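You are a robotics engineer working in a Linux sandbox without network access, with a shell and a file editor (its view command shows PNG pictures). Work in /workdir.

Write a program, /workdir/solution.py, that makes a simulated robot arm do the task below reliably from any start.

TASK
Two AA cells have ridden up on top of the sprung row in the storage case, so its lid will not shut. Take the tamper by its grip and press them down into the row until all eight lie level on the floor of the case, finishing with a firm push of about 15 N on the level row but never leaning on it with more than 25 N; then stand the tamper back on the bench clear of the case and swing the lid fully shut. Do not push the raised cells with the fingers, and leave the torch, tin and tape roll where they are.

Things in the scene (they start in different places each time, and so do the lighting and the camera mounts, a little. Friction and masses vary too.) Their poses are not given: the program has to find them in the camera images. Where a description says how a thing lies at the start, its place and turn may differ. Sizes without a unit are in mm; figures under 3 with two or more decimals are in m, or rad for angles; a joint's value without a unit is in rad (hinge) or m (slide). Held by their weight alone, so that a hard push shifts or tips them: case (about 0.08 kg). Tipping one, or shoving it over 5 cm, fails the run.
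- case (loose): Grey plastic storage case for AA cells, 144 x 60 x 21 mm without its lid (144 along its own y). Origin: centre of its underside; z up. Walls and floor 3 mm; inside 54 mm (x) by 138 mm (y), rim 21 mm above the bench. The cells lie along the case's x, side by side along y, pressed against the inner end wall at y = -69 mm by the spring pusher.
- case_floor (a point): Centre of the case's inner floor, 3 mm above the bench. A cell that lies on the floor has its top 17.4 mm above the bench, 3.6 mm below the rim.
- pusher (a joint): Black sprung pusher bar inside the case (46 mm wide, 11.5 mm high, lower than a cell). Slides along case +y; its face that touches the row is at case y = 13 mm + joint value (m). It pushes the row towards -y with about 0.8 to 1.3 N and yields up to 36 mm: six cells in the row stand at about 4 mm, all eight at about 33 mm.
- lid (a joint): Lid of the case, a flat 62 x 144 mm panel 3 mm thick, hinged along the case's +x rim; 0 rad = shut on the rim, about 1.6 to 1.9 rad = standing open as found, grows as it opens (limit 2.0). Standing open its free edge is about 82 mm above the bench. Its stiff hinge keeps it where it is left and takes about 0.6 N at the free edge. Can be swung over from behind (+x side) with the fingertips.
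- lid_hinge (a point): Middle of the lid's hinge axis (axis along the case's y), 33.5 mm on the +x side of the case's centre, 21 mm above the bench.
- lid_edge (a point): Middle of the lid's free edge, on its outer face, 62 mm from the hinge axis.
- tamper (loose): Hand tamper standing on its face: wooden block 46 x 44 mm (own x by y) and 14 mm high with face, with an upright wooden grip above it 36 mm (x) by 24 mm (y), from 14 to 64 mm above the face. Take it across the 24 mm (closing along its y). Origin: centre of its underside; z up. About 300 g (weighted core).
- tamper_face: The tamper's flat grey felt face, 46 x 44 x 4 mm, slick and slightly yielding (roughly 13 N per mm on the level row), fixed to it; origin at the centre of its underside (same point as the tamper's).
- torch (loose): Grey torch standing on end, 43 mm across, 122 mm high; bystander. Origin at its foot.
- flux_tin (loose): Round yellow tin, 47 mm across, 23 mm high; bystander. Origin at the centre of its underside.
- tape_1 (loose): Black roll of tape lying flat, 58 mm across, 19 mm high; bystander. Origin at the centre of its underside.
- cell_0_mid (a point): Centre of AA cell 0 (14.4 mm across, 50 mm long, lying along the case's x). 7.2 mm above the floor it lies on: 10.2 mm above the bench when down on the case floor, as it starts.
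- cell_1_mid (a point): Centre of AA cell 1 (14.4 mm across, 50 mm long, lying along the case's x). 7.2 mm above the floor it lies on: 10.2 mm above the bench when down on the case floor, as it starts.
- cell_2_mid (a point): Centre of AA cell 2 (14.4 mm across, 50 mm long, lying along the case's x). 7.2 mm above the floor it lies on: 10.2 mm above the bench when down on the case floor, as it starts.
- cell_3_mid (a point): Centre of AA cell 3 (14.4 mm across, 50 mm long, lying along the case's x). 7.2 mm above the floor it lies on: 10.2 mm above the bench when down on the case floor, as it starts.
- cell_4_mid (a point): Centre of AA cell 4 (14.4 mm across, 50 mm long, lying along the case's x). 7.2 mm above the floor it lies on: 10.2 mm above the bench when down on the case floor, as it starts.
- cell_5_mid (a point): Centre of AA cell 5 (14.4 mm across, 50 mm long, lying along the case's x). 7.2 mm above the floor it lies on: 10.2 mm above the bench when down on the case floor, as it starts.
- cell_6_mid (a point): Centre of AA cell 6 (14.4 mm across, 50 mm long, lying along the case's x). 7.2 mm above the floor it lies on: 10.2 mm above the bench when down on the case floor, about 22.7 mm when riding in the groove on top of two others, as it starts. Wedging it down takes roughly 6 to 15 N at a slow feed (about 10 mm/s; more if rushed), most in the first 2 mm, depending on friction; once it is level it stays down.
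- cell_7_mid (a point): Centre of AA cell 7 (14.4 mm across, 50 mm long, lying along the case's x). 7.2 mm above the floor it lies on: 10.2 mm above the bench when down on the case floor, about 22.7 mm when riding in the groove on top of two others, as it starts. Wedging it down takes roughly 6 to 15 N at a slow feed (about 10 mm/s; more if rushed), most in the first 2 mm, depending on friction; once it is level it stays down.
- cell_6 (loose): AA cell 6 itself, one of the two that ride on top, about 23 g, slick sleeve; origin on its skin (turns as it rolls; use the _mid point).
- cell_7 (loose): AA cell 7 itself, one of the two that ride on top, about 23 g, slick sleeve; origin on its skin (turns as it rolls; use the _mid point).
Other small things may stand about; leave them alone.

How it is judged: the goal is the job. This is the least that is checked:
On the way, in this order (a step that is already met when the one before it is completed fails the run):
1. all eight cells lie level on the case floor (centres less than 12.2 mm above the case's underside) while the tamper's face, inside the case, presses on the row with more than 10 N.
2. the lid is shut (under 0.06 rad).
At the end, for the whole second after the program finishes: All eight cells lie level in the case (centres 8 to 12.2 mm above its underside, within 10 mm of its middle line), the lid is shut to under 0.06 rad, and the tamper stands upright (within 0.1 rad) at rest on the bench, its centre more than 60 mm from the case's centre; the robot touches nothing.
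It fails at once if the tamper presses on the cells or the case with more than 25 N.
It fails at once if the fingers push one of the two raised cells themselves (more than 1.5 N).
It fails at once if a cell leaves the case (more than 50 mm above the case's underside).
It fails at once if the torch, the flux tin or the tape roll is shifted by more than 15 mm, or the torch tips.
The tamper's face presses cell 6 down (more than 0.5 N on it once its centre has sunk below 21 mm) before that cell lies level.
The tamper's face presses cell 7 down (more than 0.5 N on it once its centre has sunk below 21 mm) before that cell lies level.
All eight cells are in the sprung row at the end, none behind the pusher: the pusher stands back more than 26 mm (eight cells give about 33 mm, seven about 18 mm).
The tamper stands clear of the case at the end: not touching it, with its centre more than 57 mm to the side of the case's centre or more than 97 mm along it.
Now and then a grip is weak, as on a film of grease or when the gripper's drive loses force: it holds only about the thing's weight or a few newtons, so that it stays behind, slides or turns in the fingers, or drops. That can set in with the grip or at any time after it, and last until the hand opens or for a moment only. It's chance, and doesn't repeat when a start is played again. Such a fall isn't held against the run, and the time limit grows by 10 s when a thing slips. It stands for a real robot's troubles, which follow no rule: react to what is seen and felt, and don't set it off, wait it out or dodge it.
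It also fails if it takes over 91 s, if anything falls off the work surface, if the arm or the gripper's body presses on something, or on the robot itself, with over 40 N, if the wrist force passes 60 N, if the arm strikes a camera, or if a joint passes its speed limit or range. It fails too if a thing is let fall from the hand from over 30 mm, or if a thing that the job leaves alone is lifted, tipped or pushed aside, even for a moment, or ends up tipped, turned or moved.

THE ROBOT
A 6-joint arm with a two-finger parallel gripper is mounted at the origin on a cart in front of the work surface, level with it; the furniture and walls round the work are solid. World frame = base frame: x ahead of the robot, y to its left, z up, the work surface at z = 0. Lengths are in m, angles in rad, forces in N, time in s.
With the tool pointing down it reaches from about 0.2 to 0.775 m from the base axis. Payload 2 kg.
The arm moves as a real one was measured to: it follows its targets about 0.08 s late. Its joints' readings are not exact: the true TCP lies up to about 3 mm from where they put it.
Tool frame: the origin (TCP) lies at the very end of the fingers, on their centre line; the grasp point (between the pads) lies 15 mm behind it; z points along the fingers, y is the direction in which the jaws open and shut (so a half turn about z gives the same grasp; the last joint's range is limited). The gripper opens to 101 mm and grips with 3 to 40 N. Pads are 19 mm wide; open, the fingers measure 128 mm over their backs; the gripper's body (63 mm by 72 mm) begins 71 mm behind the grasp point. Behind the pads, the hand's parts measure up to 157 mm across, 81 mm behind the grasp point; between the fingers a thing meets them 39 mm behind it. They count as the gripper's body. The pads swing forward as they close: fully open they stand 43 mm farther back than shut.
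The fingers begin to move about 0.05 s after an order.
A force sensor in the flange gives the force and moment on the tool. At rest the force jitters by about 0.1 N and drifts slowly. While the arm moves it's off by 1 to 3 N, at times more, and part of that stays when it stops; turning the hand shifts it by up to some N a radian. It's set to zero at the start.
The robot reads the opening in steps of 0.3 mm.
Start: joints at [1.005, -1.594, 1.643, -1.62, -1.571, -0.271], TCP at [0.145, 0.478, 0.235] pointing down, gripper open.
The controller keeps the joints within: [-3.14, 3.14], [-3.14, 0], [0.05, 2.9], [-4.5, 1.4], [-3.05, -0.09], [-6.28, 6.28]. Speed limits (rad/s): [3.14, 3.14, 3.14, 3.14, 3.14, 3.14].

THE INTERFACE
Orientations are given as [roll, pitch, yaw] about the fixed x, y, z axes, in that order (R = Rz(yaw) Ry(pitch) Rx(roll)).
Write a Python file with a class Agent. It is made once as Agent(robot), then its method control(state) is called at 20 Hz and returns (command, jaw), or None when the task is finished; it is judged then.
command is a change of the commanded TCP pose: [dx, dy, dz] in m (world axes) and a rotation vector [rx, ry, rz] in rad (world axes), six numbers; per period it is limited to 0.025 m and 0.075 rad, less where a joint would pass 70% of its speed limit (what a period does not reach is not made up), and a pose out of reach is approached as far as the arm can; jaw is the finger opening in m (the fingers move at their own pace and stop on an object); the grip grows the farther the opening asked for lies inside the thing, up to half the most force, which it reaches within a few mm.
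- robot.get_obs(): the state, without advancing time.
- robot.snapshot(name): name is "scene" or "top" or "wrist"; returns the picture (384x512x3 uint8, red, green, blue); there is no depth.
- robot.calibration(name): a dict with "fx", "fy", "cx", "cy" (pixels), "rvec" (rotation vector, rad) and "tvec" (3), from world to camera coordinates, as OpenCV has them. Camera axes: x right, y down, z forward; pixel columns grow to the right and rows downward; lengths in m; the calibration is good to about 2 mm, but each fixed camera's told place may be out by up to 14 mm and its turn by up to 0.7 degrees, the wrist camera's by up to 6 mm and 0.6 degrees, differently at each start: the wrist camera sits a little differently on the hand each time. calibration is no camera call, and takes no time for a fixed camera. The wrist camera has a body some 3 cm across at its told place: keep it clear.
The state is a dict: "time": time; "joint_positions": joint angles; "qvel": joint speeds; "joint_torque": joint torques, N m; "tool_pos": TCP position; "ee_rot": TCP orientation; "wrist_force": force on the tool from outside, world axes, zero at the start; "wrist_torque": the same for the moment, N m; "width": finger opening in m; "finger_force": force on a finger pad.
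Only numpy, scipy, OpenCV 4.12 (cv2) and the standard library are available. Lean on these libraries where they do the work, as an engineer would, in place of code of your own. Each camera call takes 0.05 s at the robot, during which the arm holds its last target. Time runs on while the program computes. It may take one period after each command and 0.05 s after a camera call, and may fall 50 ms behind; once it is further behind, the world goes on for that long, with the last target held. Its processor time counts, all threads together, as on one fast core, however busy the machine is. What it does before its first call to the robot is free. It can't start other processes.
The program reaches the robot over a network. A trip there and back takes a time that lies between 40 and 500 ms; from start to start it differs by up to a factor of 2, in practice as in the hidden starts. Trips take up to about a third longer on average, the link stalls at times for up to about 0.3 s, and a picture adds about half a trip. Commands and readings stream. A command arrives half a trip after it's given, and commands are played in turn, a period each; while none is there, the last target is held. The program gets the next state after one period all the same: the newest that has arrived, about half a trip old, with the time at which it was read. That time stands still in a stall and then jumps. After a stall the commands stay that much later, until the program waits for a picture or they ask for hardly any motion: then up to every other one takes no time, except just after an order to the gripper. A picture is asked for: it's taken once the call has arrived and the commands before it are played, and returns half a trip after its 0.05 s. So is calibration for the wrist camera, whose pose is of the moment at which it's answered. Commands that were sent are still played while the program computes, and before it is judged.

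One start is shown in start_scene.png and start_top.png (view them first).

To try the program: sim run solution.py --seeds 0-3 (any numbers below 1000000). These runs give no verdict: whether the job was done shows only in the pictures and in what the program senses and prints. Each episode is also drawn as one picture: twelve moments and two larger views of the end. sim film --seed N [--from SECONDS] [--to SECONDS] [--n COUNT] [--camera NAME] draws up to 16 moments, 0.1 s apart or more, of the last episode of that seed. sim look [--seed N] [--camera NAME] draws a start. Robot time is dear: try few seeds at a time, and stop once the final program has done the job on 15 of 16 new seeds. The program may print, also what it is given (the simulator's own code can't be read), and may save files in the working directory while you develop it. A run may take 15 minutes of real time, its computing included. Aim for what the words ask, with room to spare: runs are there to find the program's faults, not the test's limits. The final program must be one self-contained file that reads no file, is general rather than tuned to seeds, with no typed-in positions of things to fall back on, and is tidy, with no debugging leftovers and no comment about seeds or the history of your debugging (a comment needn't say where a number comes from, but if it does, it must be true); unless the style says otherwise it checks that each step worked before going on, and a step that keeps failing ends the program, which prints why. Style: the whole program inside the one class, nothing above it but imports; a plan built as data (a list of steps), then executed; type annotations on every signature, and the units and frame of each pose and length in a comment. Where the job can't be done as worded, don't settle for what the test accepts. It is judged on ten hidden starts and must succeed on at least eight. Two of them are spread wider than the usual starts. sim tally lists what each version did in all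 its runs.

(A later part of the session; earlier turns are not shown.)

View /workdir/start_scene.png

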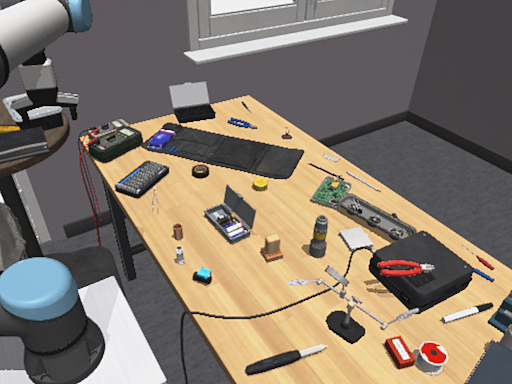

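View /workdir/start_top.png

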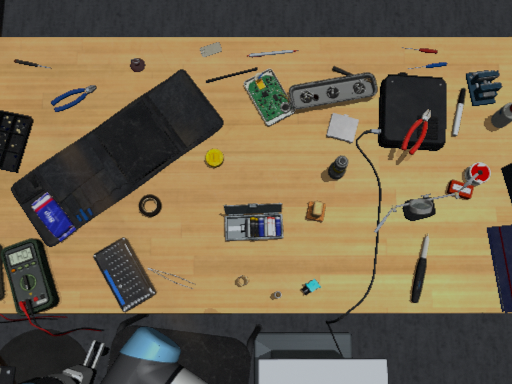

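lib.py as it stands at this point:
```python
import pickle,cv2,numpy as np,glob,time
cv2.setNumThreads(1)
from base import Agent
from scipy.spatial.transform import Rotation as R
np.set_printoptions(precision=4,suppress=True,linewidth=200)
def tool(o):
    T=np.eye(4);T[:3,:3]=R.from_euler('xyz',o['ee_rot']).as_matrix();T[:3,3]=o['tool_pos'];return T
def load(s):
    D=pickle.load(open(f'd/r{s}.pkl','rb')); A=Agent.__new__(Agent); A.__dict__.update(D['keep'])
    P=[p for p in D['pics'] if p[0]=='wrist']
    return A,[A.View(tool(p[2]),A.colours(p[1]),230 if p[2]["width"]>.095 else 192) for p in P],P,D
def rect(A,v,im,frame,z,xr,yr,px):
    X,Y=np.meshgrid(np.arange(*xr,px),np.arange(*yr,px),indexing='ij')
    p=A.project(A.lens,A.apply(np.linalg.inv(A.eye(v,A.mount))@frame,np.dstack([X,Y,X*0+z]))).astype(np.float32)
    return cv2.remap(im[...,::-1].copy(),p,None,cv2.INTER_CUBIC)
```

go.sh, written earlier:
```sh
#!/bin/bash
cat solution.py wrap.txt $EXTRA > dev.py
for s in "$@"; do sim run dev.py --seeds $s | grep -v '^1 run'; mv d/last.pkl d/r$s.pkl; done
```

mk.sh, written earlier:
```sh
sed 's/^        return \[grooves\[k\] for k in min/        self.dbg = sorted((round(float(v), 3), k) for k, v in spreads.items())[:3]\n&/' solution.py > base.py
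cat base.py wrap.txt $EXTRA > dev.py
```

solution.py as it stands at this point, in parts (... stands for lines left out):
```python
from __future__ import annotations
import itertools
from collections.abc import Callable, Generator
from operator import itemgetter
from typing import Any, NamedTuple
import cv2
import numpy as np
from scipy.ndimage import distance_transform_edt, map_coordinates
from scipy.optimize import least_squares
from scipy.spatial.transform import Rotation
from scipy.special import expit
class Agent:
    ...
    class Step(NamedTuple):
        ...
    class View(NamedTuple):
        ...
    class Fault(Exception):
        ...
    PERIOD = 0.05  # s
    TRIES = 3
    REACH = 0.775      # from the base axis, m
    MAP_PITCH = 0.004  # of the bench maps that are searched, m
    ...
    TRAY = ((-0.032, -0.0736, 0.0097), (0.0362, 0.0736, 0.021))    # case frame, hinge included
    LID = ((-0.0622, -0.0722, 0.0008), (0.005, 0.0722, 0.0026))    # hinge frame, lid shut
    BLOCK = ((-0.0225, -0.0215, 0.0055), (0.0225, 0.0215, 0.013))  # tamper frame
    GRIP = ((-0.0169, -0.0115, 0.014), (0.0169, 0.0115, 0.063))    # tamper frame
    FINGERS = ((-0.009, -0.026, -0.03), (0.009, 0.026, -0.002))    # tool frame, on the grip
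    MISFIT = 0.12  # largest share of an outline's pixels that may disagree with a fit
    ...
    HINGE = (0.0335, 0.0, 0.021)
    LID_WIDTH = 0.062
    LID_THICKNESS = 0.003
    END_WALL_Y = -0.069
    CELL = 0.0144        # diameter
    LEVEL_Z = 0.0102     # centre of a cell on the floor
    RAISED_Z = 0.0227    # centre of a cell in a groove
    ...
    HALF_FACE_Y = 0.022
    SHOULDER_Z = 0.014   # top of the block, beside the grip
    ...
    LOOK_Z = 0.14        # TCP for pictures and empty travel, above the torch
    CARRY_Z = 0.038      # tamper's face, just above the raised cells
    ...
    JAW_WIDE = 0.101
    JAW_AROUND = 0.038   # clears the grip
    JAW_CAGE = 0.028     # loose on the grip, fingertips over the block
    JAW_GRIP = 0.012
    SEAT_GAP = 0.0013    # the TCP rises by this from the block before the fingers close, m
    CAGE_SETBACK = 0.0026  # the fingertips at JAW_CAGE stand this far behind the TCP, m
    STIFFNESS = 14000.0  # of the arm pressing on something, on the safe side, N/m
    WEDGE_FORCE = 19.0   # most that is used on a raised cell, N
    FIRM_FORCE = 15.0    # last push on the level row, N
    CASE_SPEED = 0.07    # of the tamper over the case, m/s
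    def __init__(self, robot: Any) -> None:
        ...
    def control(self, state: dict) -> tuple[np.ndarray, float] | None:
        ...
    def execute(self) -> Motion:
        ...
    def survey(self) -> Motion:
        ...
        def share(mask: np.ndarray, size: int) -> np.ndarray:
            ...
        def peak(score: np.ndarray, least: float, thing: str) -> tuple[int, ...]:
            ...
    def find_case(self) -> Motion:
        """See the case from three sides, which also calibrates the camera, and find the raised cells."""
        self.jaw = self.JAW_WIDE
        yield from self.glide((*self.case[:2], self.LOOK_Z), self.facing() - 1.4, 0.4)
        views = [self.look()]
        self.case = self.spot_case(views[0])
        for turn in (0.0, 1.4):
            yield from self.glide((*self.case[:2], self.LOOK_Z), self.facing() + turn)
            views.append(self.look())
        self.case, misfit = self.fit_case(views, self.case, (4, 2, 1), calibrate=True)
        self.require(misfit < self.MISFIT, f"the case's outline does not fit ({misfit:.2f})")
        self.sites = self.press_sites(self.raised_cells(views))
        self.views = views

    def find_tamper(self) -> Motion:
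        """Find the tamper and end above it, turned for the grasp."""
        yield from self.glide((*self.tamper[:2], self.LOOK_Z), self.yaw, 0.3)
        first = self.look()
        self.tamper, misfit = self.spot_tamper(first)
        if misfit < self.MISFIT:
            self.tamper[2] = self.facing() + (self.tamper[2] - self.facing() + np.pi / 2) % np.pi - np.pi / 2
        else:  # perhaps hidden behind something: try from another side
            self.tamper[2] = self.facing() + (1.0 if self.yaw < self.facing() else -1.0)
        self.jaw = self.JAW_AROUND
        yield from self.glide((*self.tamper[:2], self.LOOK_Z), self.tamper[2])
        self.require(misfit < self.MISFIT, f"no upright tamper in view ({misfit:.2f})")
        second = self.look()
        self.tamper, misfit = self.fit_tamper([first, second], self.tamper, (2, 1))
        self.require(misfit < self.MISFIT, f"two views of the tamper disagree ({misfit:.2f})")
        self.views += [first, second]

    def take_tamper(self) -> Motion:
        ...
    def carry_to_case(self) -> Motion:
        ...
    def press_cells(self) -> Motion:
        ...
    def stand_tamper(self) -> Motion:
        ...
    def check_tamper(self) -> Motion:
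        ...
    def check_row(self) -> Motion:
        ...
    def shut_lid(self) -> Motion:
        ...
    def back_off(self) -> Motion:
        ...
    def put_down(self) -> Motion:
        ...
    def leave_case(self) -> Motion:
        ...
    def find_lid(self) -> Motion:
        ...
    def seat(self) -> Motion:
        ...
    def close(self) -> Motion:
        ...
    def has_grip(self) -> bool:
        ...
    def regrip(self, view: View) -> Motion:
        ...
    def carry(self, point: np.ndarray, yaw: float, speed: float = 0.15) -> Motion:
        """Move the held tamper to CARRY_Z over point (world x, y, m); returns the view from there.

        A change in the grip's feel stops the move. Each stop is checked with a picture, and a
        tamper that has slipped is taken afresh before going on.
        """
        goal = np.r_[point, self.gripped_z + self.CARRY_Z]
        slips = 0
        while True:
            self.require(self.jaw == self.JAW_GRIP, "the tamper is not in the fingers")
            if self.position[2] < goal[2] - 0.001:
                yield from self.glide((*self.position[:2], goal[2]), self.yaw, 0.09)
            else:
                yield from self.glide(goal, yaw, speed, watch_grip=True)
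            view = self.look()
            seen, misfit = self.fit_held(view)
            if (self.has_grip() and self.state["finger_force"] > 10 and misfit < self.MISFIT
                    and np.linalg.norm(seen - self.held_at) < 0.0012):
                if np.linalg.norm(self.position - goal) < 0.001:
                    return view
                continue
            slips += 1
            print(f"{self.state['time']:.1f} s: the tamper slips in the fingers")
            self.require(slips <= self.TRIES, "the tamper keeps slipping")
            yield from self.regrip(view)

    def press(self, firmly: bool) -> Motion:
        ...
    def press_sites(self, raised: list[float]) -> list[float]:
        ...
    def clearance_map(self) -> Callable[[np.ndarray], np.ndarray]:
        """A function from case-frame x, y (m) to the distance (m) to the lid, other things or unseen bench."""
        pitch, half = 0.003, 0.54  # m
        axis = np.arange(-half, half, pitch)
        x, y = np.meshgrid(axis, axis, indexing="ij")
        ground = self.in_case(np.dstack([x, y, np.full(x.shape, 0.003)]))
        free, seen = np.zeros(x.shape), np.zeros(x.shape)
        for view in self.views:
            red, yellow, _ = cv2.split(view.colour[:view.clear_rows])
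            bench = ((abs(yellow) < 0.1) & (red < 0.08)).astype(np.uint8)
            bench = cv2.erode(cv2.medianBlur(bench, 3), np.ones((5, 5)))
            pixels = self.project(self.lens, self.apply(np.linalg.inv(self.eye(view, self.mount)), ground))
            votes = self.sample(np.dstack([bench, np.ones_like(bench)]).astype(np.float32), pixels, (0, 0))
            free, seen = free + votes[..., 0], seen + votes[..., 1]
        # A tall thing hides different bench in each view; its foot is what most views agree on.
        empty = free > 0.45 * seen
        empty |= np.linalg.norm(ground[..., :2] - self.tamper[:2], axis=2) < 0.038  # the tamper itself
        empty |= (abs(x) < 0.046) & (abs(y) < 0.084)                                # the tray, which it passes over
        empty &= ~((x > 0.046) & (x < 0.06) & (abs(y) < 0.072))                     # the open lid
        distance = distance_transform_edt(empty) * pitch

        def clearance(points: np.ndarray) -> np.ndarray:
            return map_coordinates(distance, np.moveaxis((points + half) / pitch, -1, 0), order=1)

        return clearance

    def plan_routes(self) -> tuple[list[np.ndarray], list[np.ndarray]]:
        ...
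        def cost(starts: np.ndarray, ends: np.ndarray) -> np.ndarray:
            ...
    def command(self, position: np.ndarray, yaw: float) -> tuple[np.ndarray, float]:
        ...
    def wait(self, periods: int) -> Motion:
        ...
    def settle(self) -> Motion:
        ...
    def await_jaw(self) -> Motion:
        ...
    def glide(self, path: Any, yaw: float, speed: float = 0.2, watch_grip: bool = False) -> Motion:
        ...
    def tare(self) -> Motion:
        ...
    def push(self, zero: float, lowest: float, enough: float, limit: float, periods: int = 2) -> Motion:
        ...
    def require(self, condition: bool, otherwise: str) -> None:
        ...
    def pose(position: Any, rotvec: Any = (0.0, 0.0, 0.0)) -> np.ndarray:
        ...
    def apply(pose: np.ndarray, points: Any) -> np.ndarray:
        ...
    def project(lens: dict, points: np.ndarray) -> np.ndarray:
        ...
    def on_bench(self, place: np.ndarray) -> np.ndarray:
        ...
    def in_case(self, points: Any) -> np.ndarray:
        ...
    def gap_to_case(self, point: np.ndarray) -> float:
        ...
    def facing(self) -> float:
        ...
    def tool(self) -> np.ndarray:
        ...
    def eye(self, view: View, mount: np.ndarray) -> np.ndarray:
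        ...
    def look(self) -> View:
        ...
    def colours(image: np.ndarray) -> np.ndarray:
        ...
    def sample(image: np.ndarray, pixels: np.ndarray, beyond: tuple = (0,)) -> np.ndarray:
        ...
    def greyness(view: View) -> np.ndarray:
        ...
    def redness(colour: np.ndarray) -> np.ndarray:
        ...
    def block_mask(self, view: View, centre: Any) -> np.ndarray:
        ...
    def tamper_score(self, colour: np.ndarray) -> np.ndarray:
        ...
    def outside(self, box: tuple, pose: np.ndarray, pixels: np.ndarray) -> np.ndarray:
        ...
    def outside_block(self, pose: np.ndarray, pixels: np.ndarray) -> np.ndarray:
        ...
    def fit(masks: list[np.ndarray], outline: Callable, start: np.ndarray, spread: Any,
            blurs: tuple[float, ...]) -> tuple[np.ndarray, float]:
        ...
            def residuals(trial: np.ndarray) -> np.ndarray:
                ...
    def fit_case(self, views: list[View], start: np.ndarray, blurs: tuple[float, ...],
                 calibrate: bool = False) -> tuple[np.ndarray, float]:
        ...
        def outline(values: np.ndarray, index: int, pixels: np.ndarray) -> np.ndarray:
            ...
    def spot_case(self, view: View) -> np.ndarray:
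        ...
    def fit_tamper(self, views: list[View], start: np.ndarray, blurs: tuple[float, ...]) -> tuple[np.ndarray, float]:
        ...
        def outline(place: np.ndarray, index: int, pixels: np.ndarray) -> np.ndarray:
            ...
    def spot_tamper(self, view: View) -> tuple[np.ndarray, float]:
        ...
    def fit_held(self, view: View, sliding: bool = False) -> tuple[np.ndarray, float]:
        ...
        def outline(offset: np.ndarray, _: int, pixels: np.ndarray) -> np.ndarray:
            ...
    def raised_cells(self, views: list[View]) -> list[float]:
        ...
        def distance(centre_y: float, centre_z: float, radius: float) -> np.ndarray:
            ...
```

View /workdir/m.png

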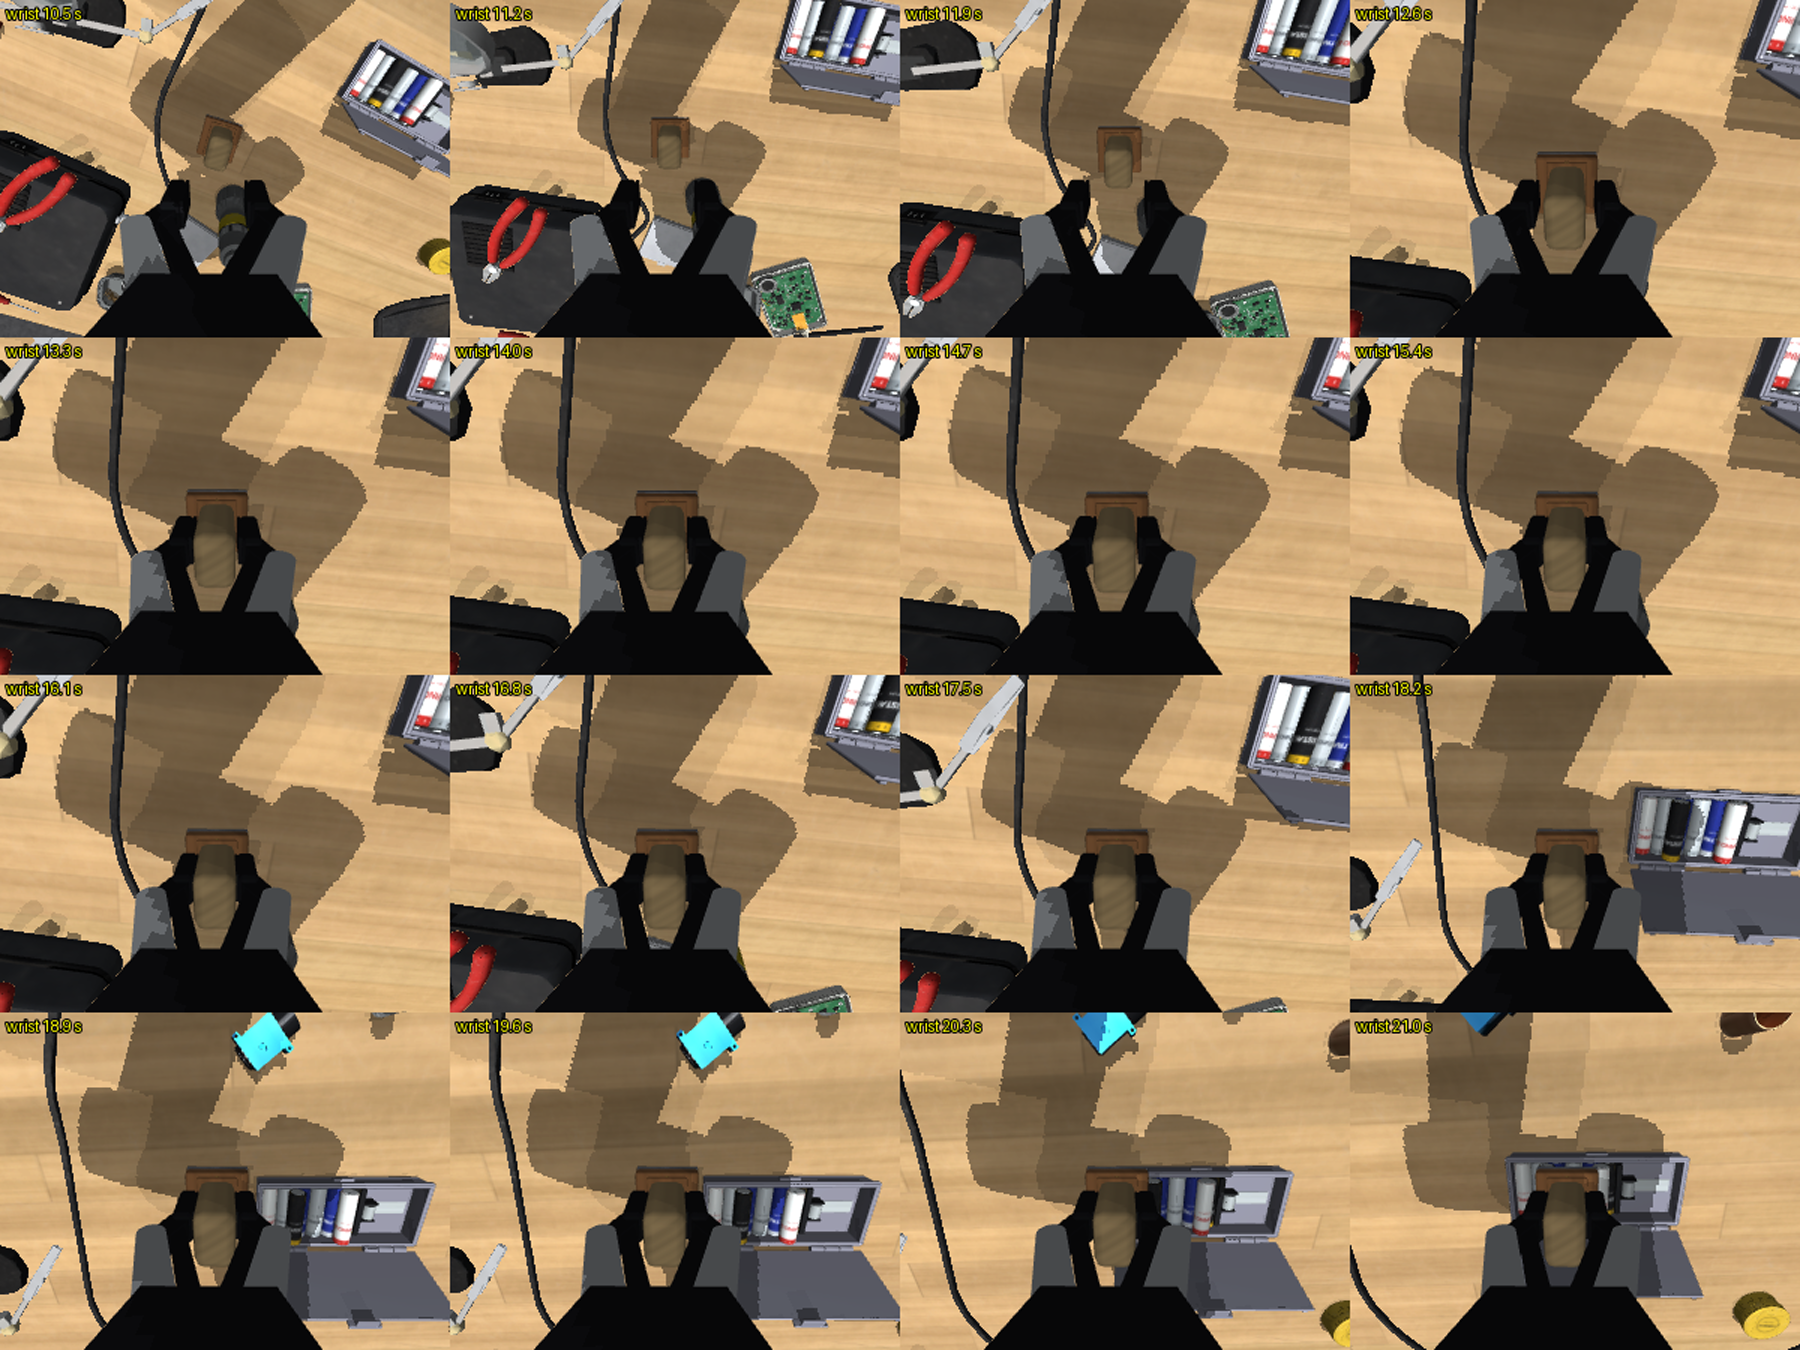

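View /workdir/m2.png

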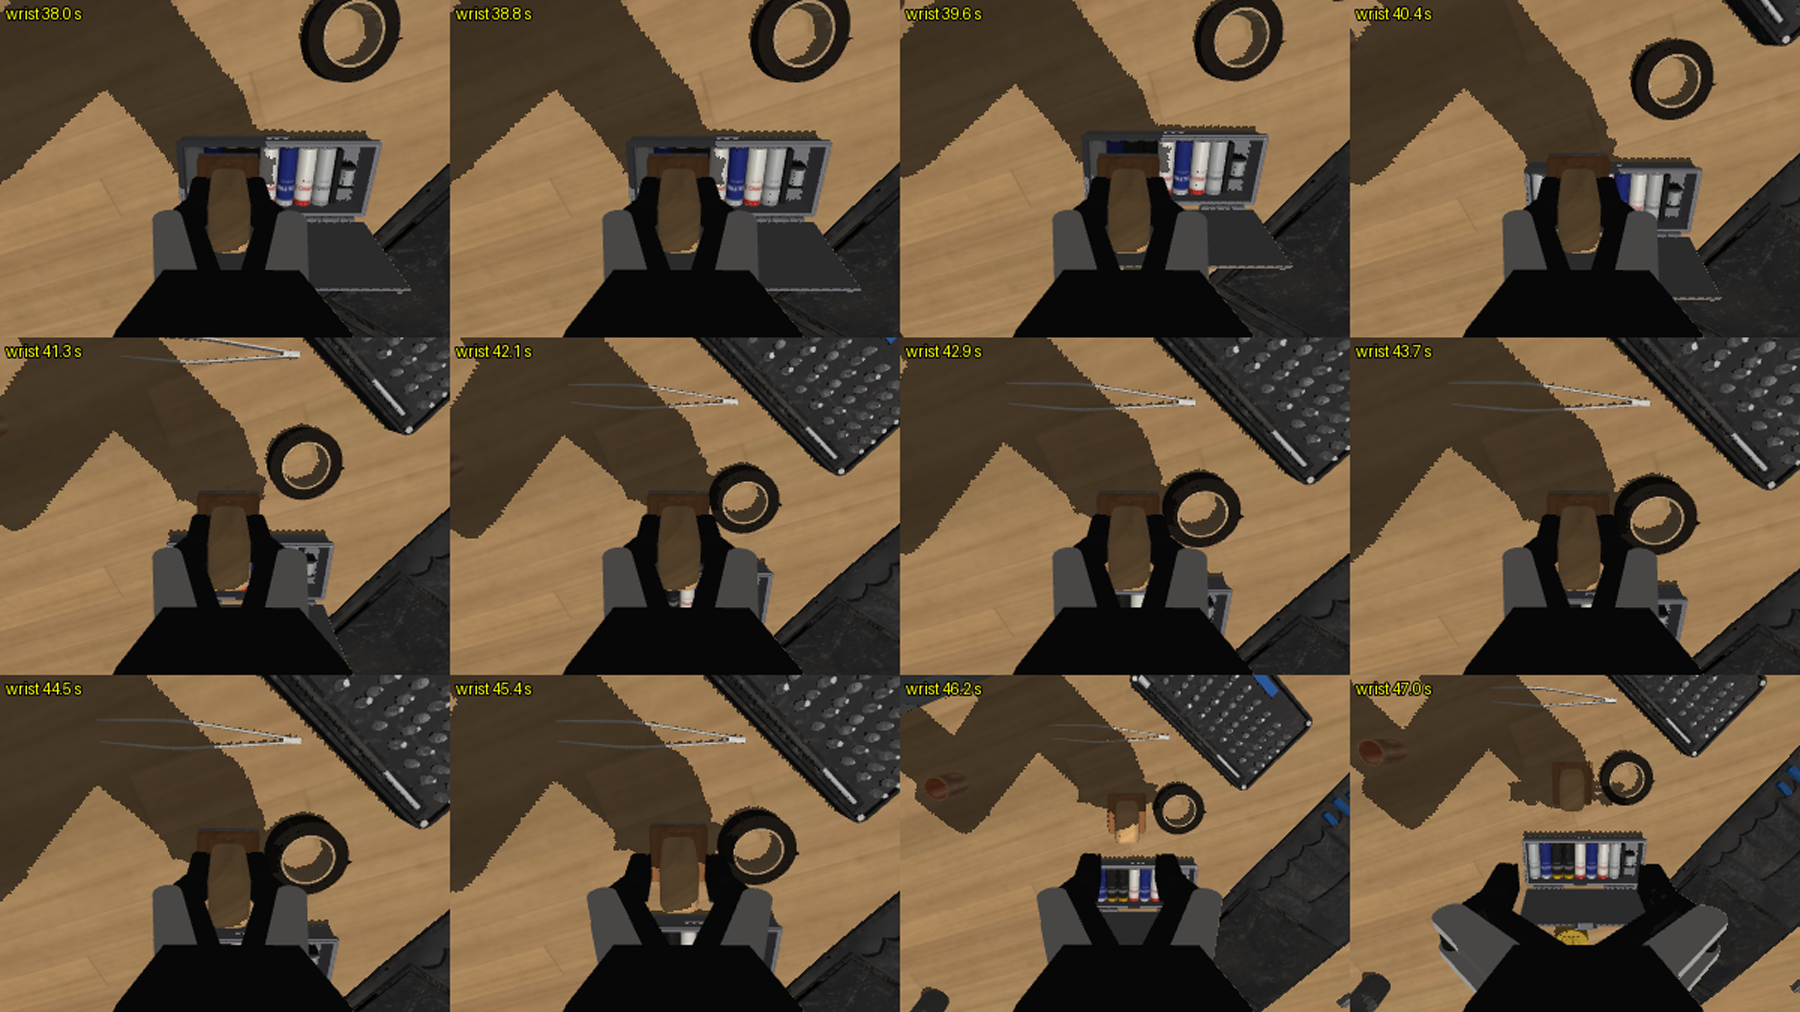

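```bash
cd /workdir; cp solution.py v11.py; python3 - <<'E'
s=open('solution.py').read()
a="""            red, yellow, _ = cv2.split(view.colour[:view.clear_rows])
            bench = ((abs(yellow) < 0.1) & (red < 0.08)).astype(np.uint8)
"""
b="""            red, yellow, light = cv2.split(view.colour[:view.clear_rows])
            black = light < np.percentile(light, 90) - 1.15  # darker than a shadow, whatever its hue
            bench = ((abs(yellow) < 0.1) & (red < 0.08) & ~black).astype(np.uint8)
"""
assert a in s; open('solution.py','w').write(s.replace(a,b))
E
./go.sh 1015; sim tally | tail -2; cat > t10.py <<'E'
from lib import *
import v11
out=[]
for s in (1015,32,47,24,20,9,11,44):
    A,V,P,D=load(s); A.views=V[:5]; A.tamper=V[4].tool[:3,3].copy()
    g=np.dstack(np.mgrid[-.22:.16:.0016,-.3:.22:.0016])
    pic=np.median([rect(A,v,p[1],A.on_bench(A.case),0.003,(-.22,.16),(-.3,.22),.0016) for v,p in zip(V[:1],P)],0).astype(np.uint8)
    ms=[cv2.cvtColor(np.clip(f(A)(g)*3000,0,255).astype(np.uint8),cv2.COLOR_GRAY2BGR) for f in (v11.Agent.clearance_map,Agent.clearance_map)]
    cv2.putText(pic,str(s),(5,20),0,.7,(0,255,0),2); out.append(np.hstack([pic]+ms))
cv2.imwrite('m.png',np.vstack([np.hstack(out[i:i+2]) for i in range(0,8,2)]))
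A,V,P,D=load(1015)
for v in V[:3]:
    l=v.colour[:230,:,2]; print(np.histogram(l-np.percentile(l,90),np.arange(-2.4,0.1,.15))[0])
E
python3 t10.py
```

View /workdir/m.png

```text
seed 1015: ran (56.56 s, 0.63 s of it while the program computed)
  peaks (forces smoothed over 0.04 s; joint_speed as a share of its limit): {'wrist_N': 12.16, 'joint_speed': 0.45}
  printed:
       6.7 case [ 0.5315  0.3516 -0.3377  1.6724] 0.024 d [-4.   2.3  0.7] [-4.7125 -2.6848  0.442  -6.1579 -0.0357 -0.1753]
       6.7 raised [(0.0466, (1, 4)), (0.0636, (0, 4)), (0.0638, (1,))]
       10.4 tamper [ 0.5075 -0.0877  3.7073] 0.001
       14.0 push True 1.9s z-grip 12.3 peak 5.5 end 5.5
       14.8 routes [[123.0, -422.0], [-50.0, -300.0], [-8.0, -106.0], [-64.0, -20.0], [-95.0, -15.0]]
       24.2 case [ 0.5303  0.3522 -0.3415  1.6724] 0.024 d [-1.2  0.5 -3.8] 
       25.7 push True 1.0s z-grip 30.1 peak 3.2 end 3.2
       28.3 push False 2.5s z-grip 19.7 peak 7.7 end 0.5
       29.0 push True 0.8s z-grip 17.8 peak 8.0 end 8.0
       31.1 case [ 0.5309  0.3526 -0.344   1.6724] 0.013 d [-0.6  1.  -6.3] 
       32.7 push True 1.0s z-grip 29.8 peak 4.4 end 4.4
       35.8 push False 3.1s z-grip 19.5 peak 9.8 end 0.5
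       38.7 push True 2.9s z-grip 17.4 peak 14.9 end 14.8
       45.0 push True 1.5s z-grip 0.4 peak 7.3 end 7.3
       48.0 case [ 0.5318  0.3519 -0.3402  1.671 ] 0.042 d [ 0.3  0.3 -2.5] 
       48.0 raised [(0.0477, ()), (0.0543, (2,)), (0.0619, (3,))]
       54.0 push True 1.5s z-grip 11.8 peak 5.2 end 5.2
    Done: the row is level, the tamper stands aside and the lid is shut.
       held 14.8:(0.3 0.0 0 0.02) 15.9:(0.4 -0.0 0 0.02) 18.6:(0.4 -0.0 0 0.02) 21.2:(0.4 -0.6 0 0.02) 24.2:(0.3 -0.5 0 0.07) 29.8:(0.4 -0.3 0 0.02) 31.1:(0.3 -0.6 0 0.08) 39.6:(0.3 -0.5 0 0.09) 41.6:(0.4 -0.2 0 0.02) 42.4:(0.4 -0.1 0 0.02)
seed 1015 drawn, picture: /workdir/pics/film_32_1015.png
version 12, dev.py: 1 runs, on seeds 1015; peak wrist force 12 N, highest fall 0 mm, largest shift of a thing to be left alone 4 mm
The program as it stands hasn't run.
[    0     0     1    36   120   139   519  2675 10762 15760 14162  9464  2803  3343  2903 43296]
[    0     0     0     0     0    31   240  1284  7113 10719 25949 15119  1640  1940  2129 39819]
[    0     0     0     0     0     0     0   569  3308  6346 17881  9642  2403  3338  2791 59705]
```

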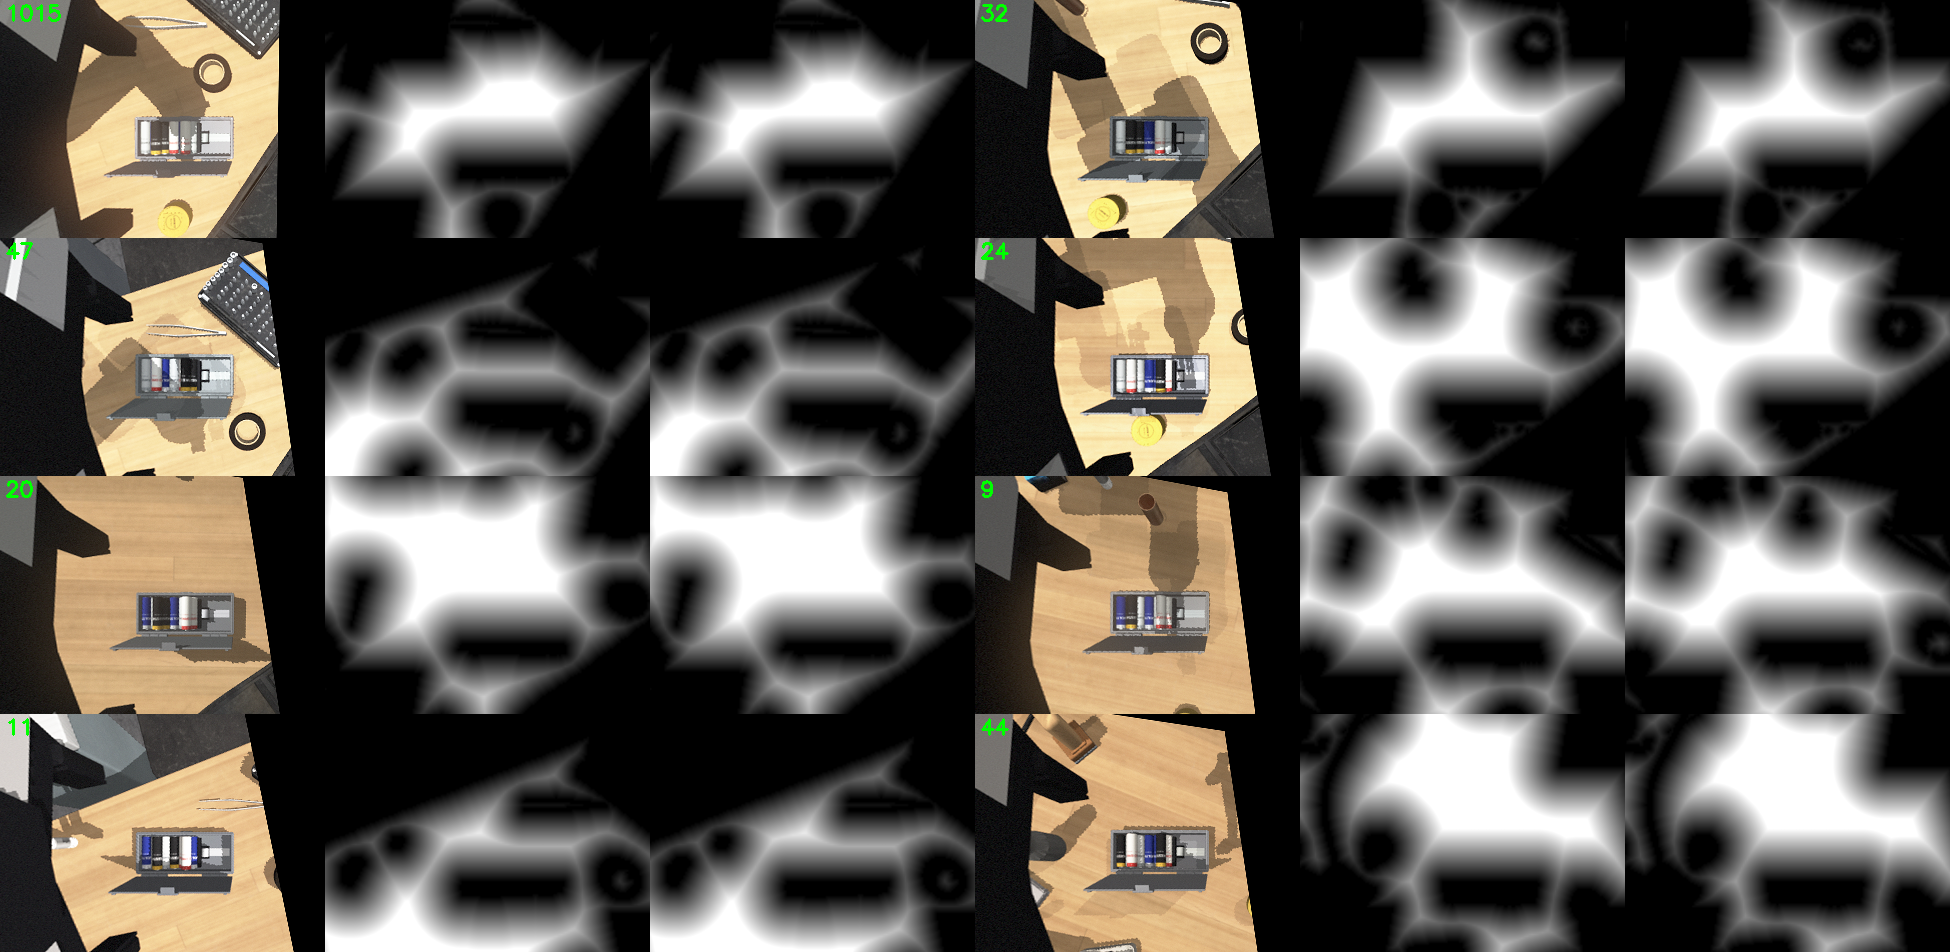

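```bash
cd /workdir; python3 - <<'E'
s=open('solution.py').read()
a="""            black = light < np.percentile(light, 90) - 1.15  # darker than a shadow, whatever its hue
"""
b="""            # In glare a black thing takes on the bench's hue, but it is narrower than the arm's shadow.
            black = cv2.morphologyEx(light, cv2.MORPH_BLACKHAT, np.ones((35, 35))) > 0.25
"""
assert a in s; s=s.replace(a,b)
a='''self.state["finger_force"] > 10 and misfit < self.MISFIT
'''
assert a in s; s=s.replace(a,a.replace("self.MISFIT","1.6 * self.MISFIT"))
open('solution.py','w').write(s)
E
. ./mk.sh; sed -i '/^A,V,P,D=load(1015)/,$d; s/(1015,32,47,24,20,9,11,44)/(1015,32,47,24,20,9,11,44,2,14,1,1015)/; s/range(0,8,2)/range(0,12,2)/' t10.py
python3 - <<'E'
t=open('t10.py').read()
t=t.replace("    cv2.putText(pic","""    T=np.linalg.inv(A.on_bench(A.case)); f=lambda p:np.int32(((A.apply(T,(*p,0))[:2]+[.22,.3])/.0016)[::-1]); r=A.plan_routes()
    cv2.polylines(ms[1],[np.int32([f(p) for p in [A.tamper[:2]]+r[0]])],False,(0,0,255),2); cv2.circle(ms[1],tuple(f(r[1][1]).tolist()),20,(255,0,0),2); cv2.circle(pic,tuple(f(r[1][1]).tolist()),20,(255,0,0),2)
    cv2.putText(pic""")
open('t10.py','w').write(t)
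E
python3 t10.py
```

View /workdir/m.png

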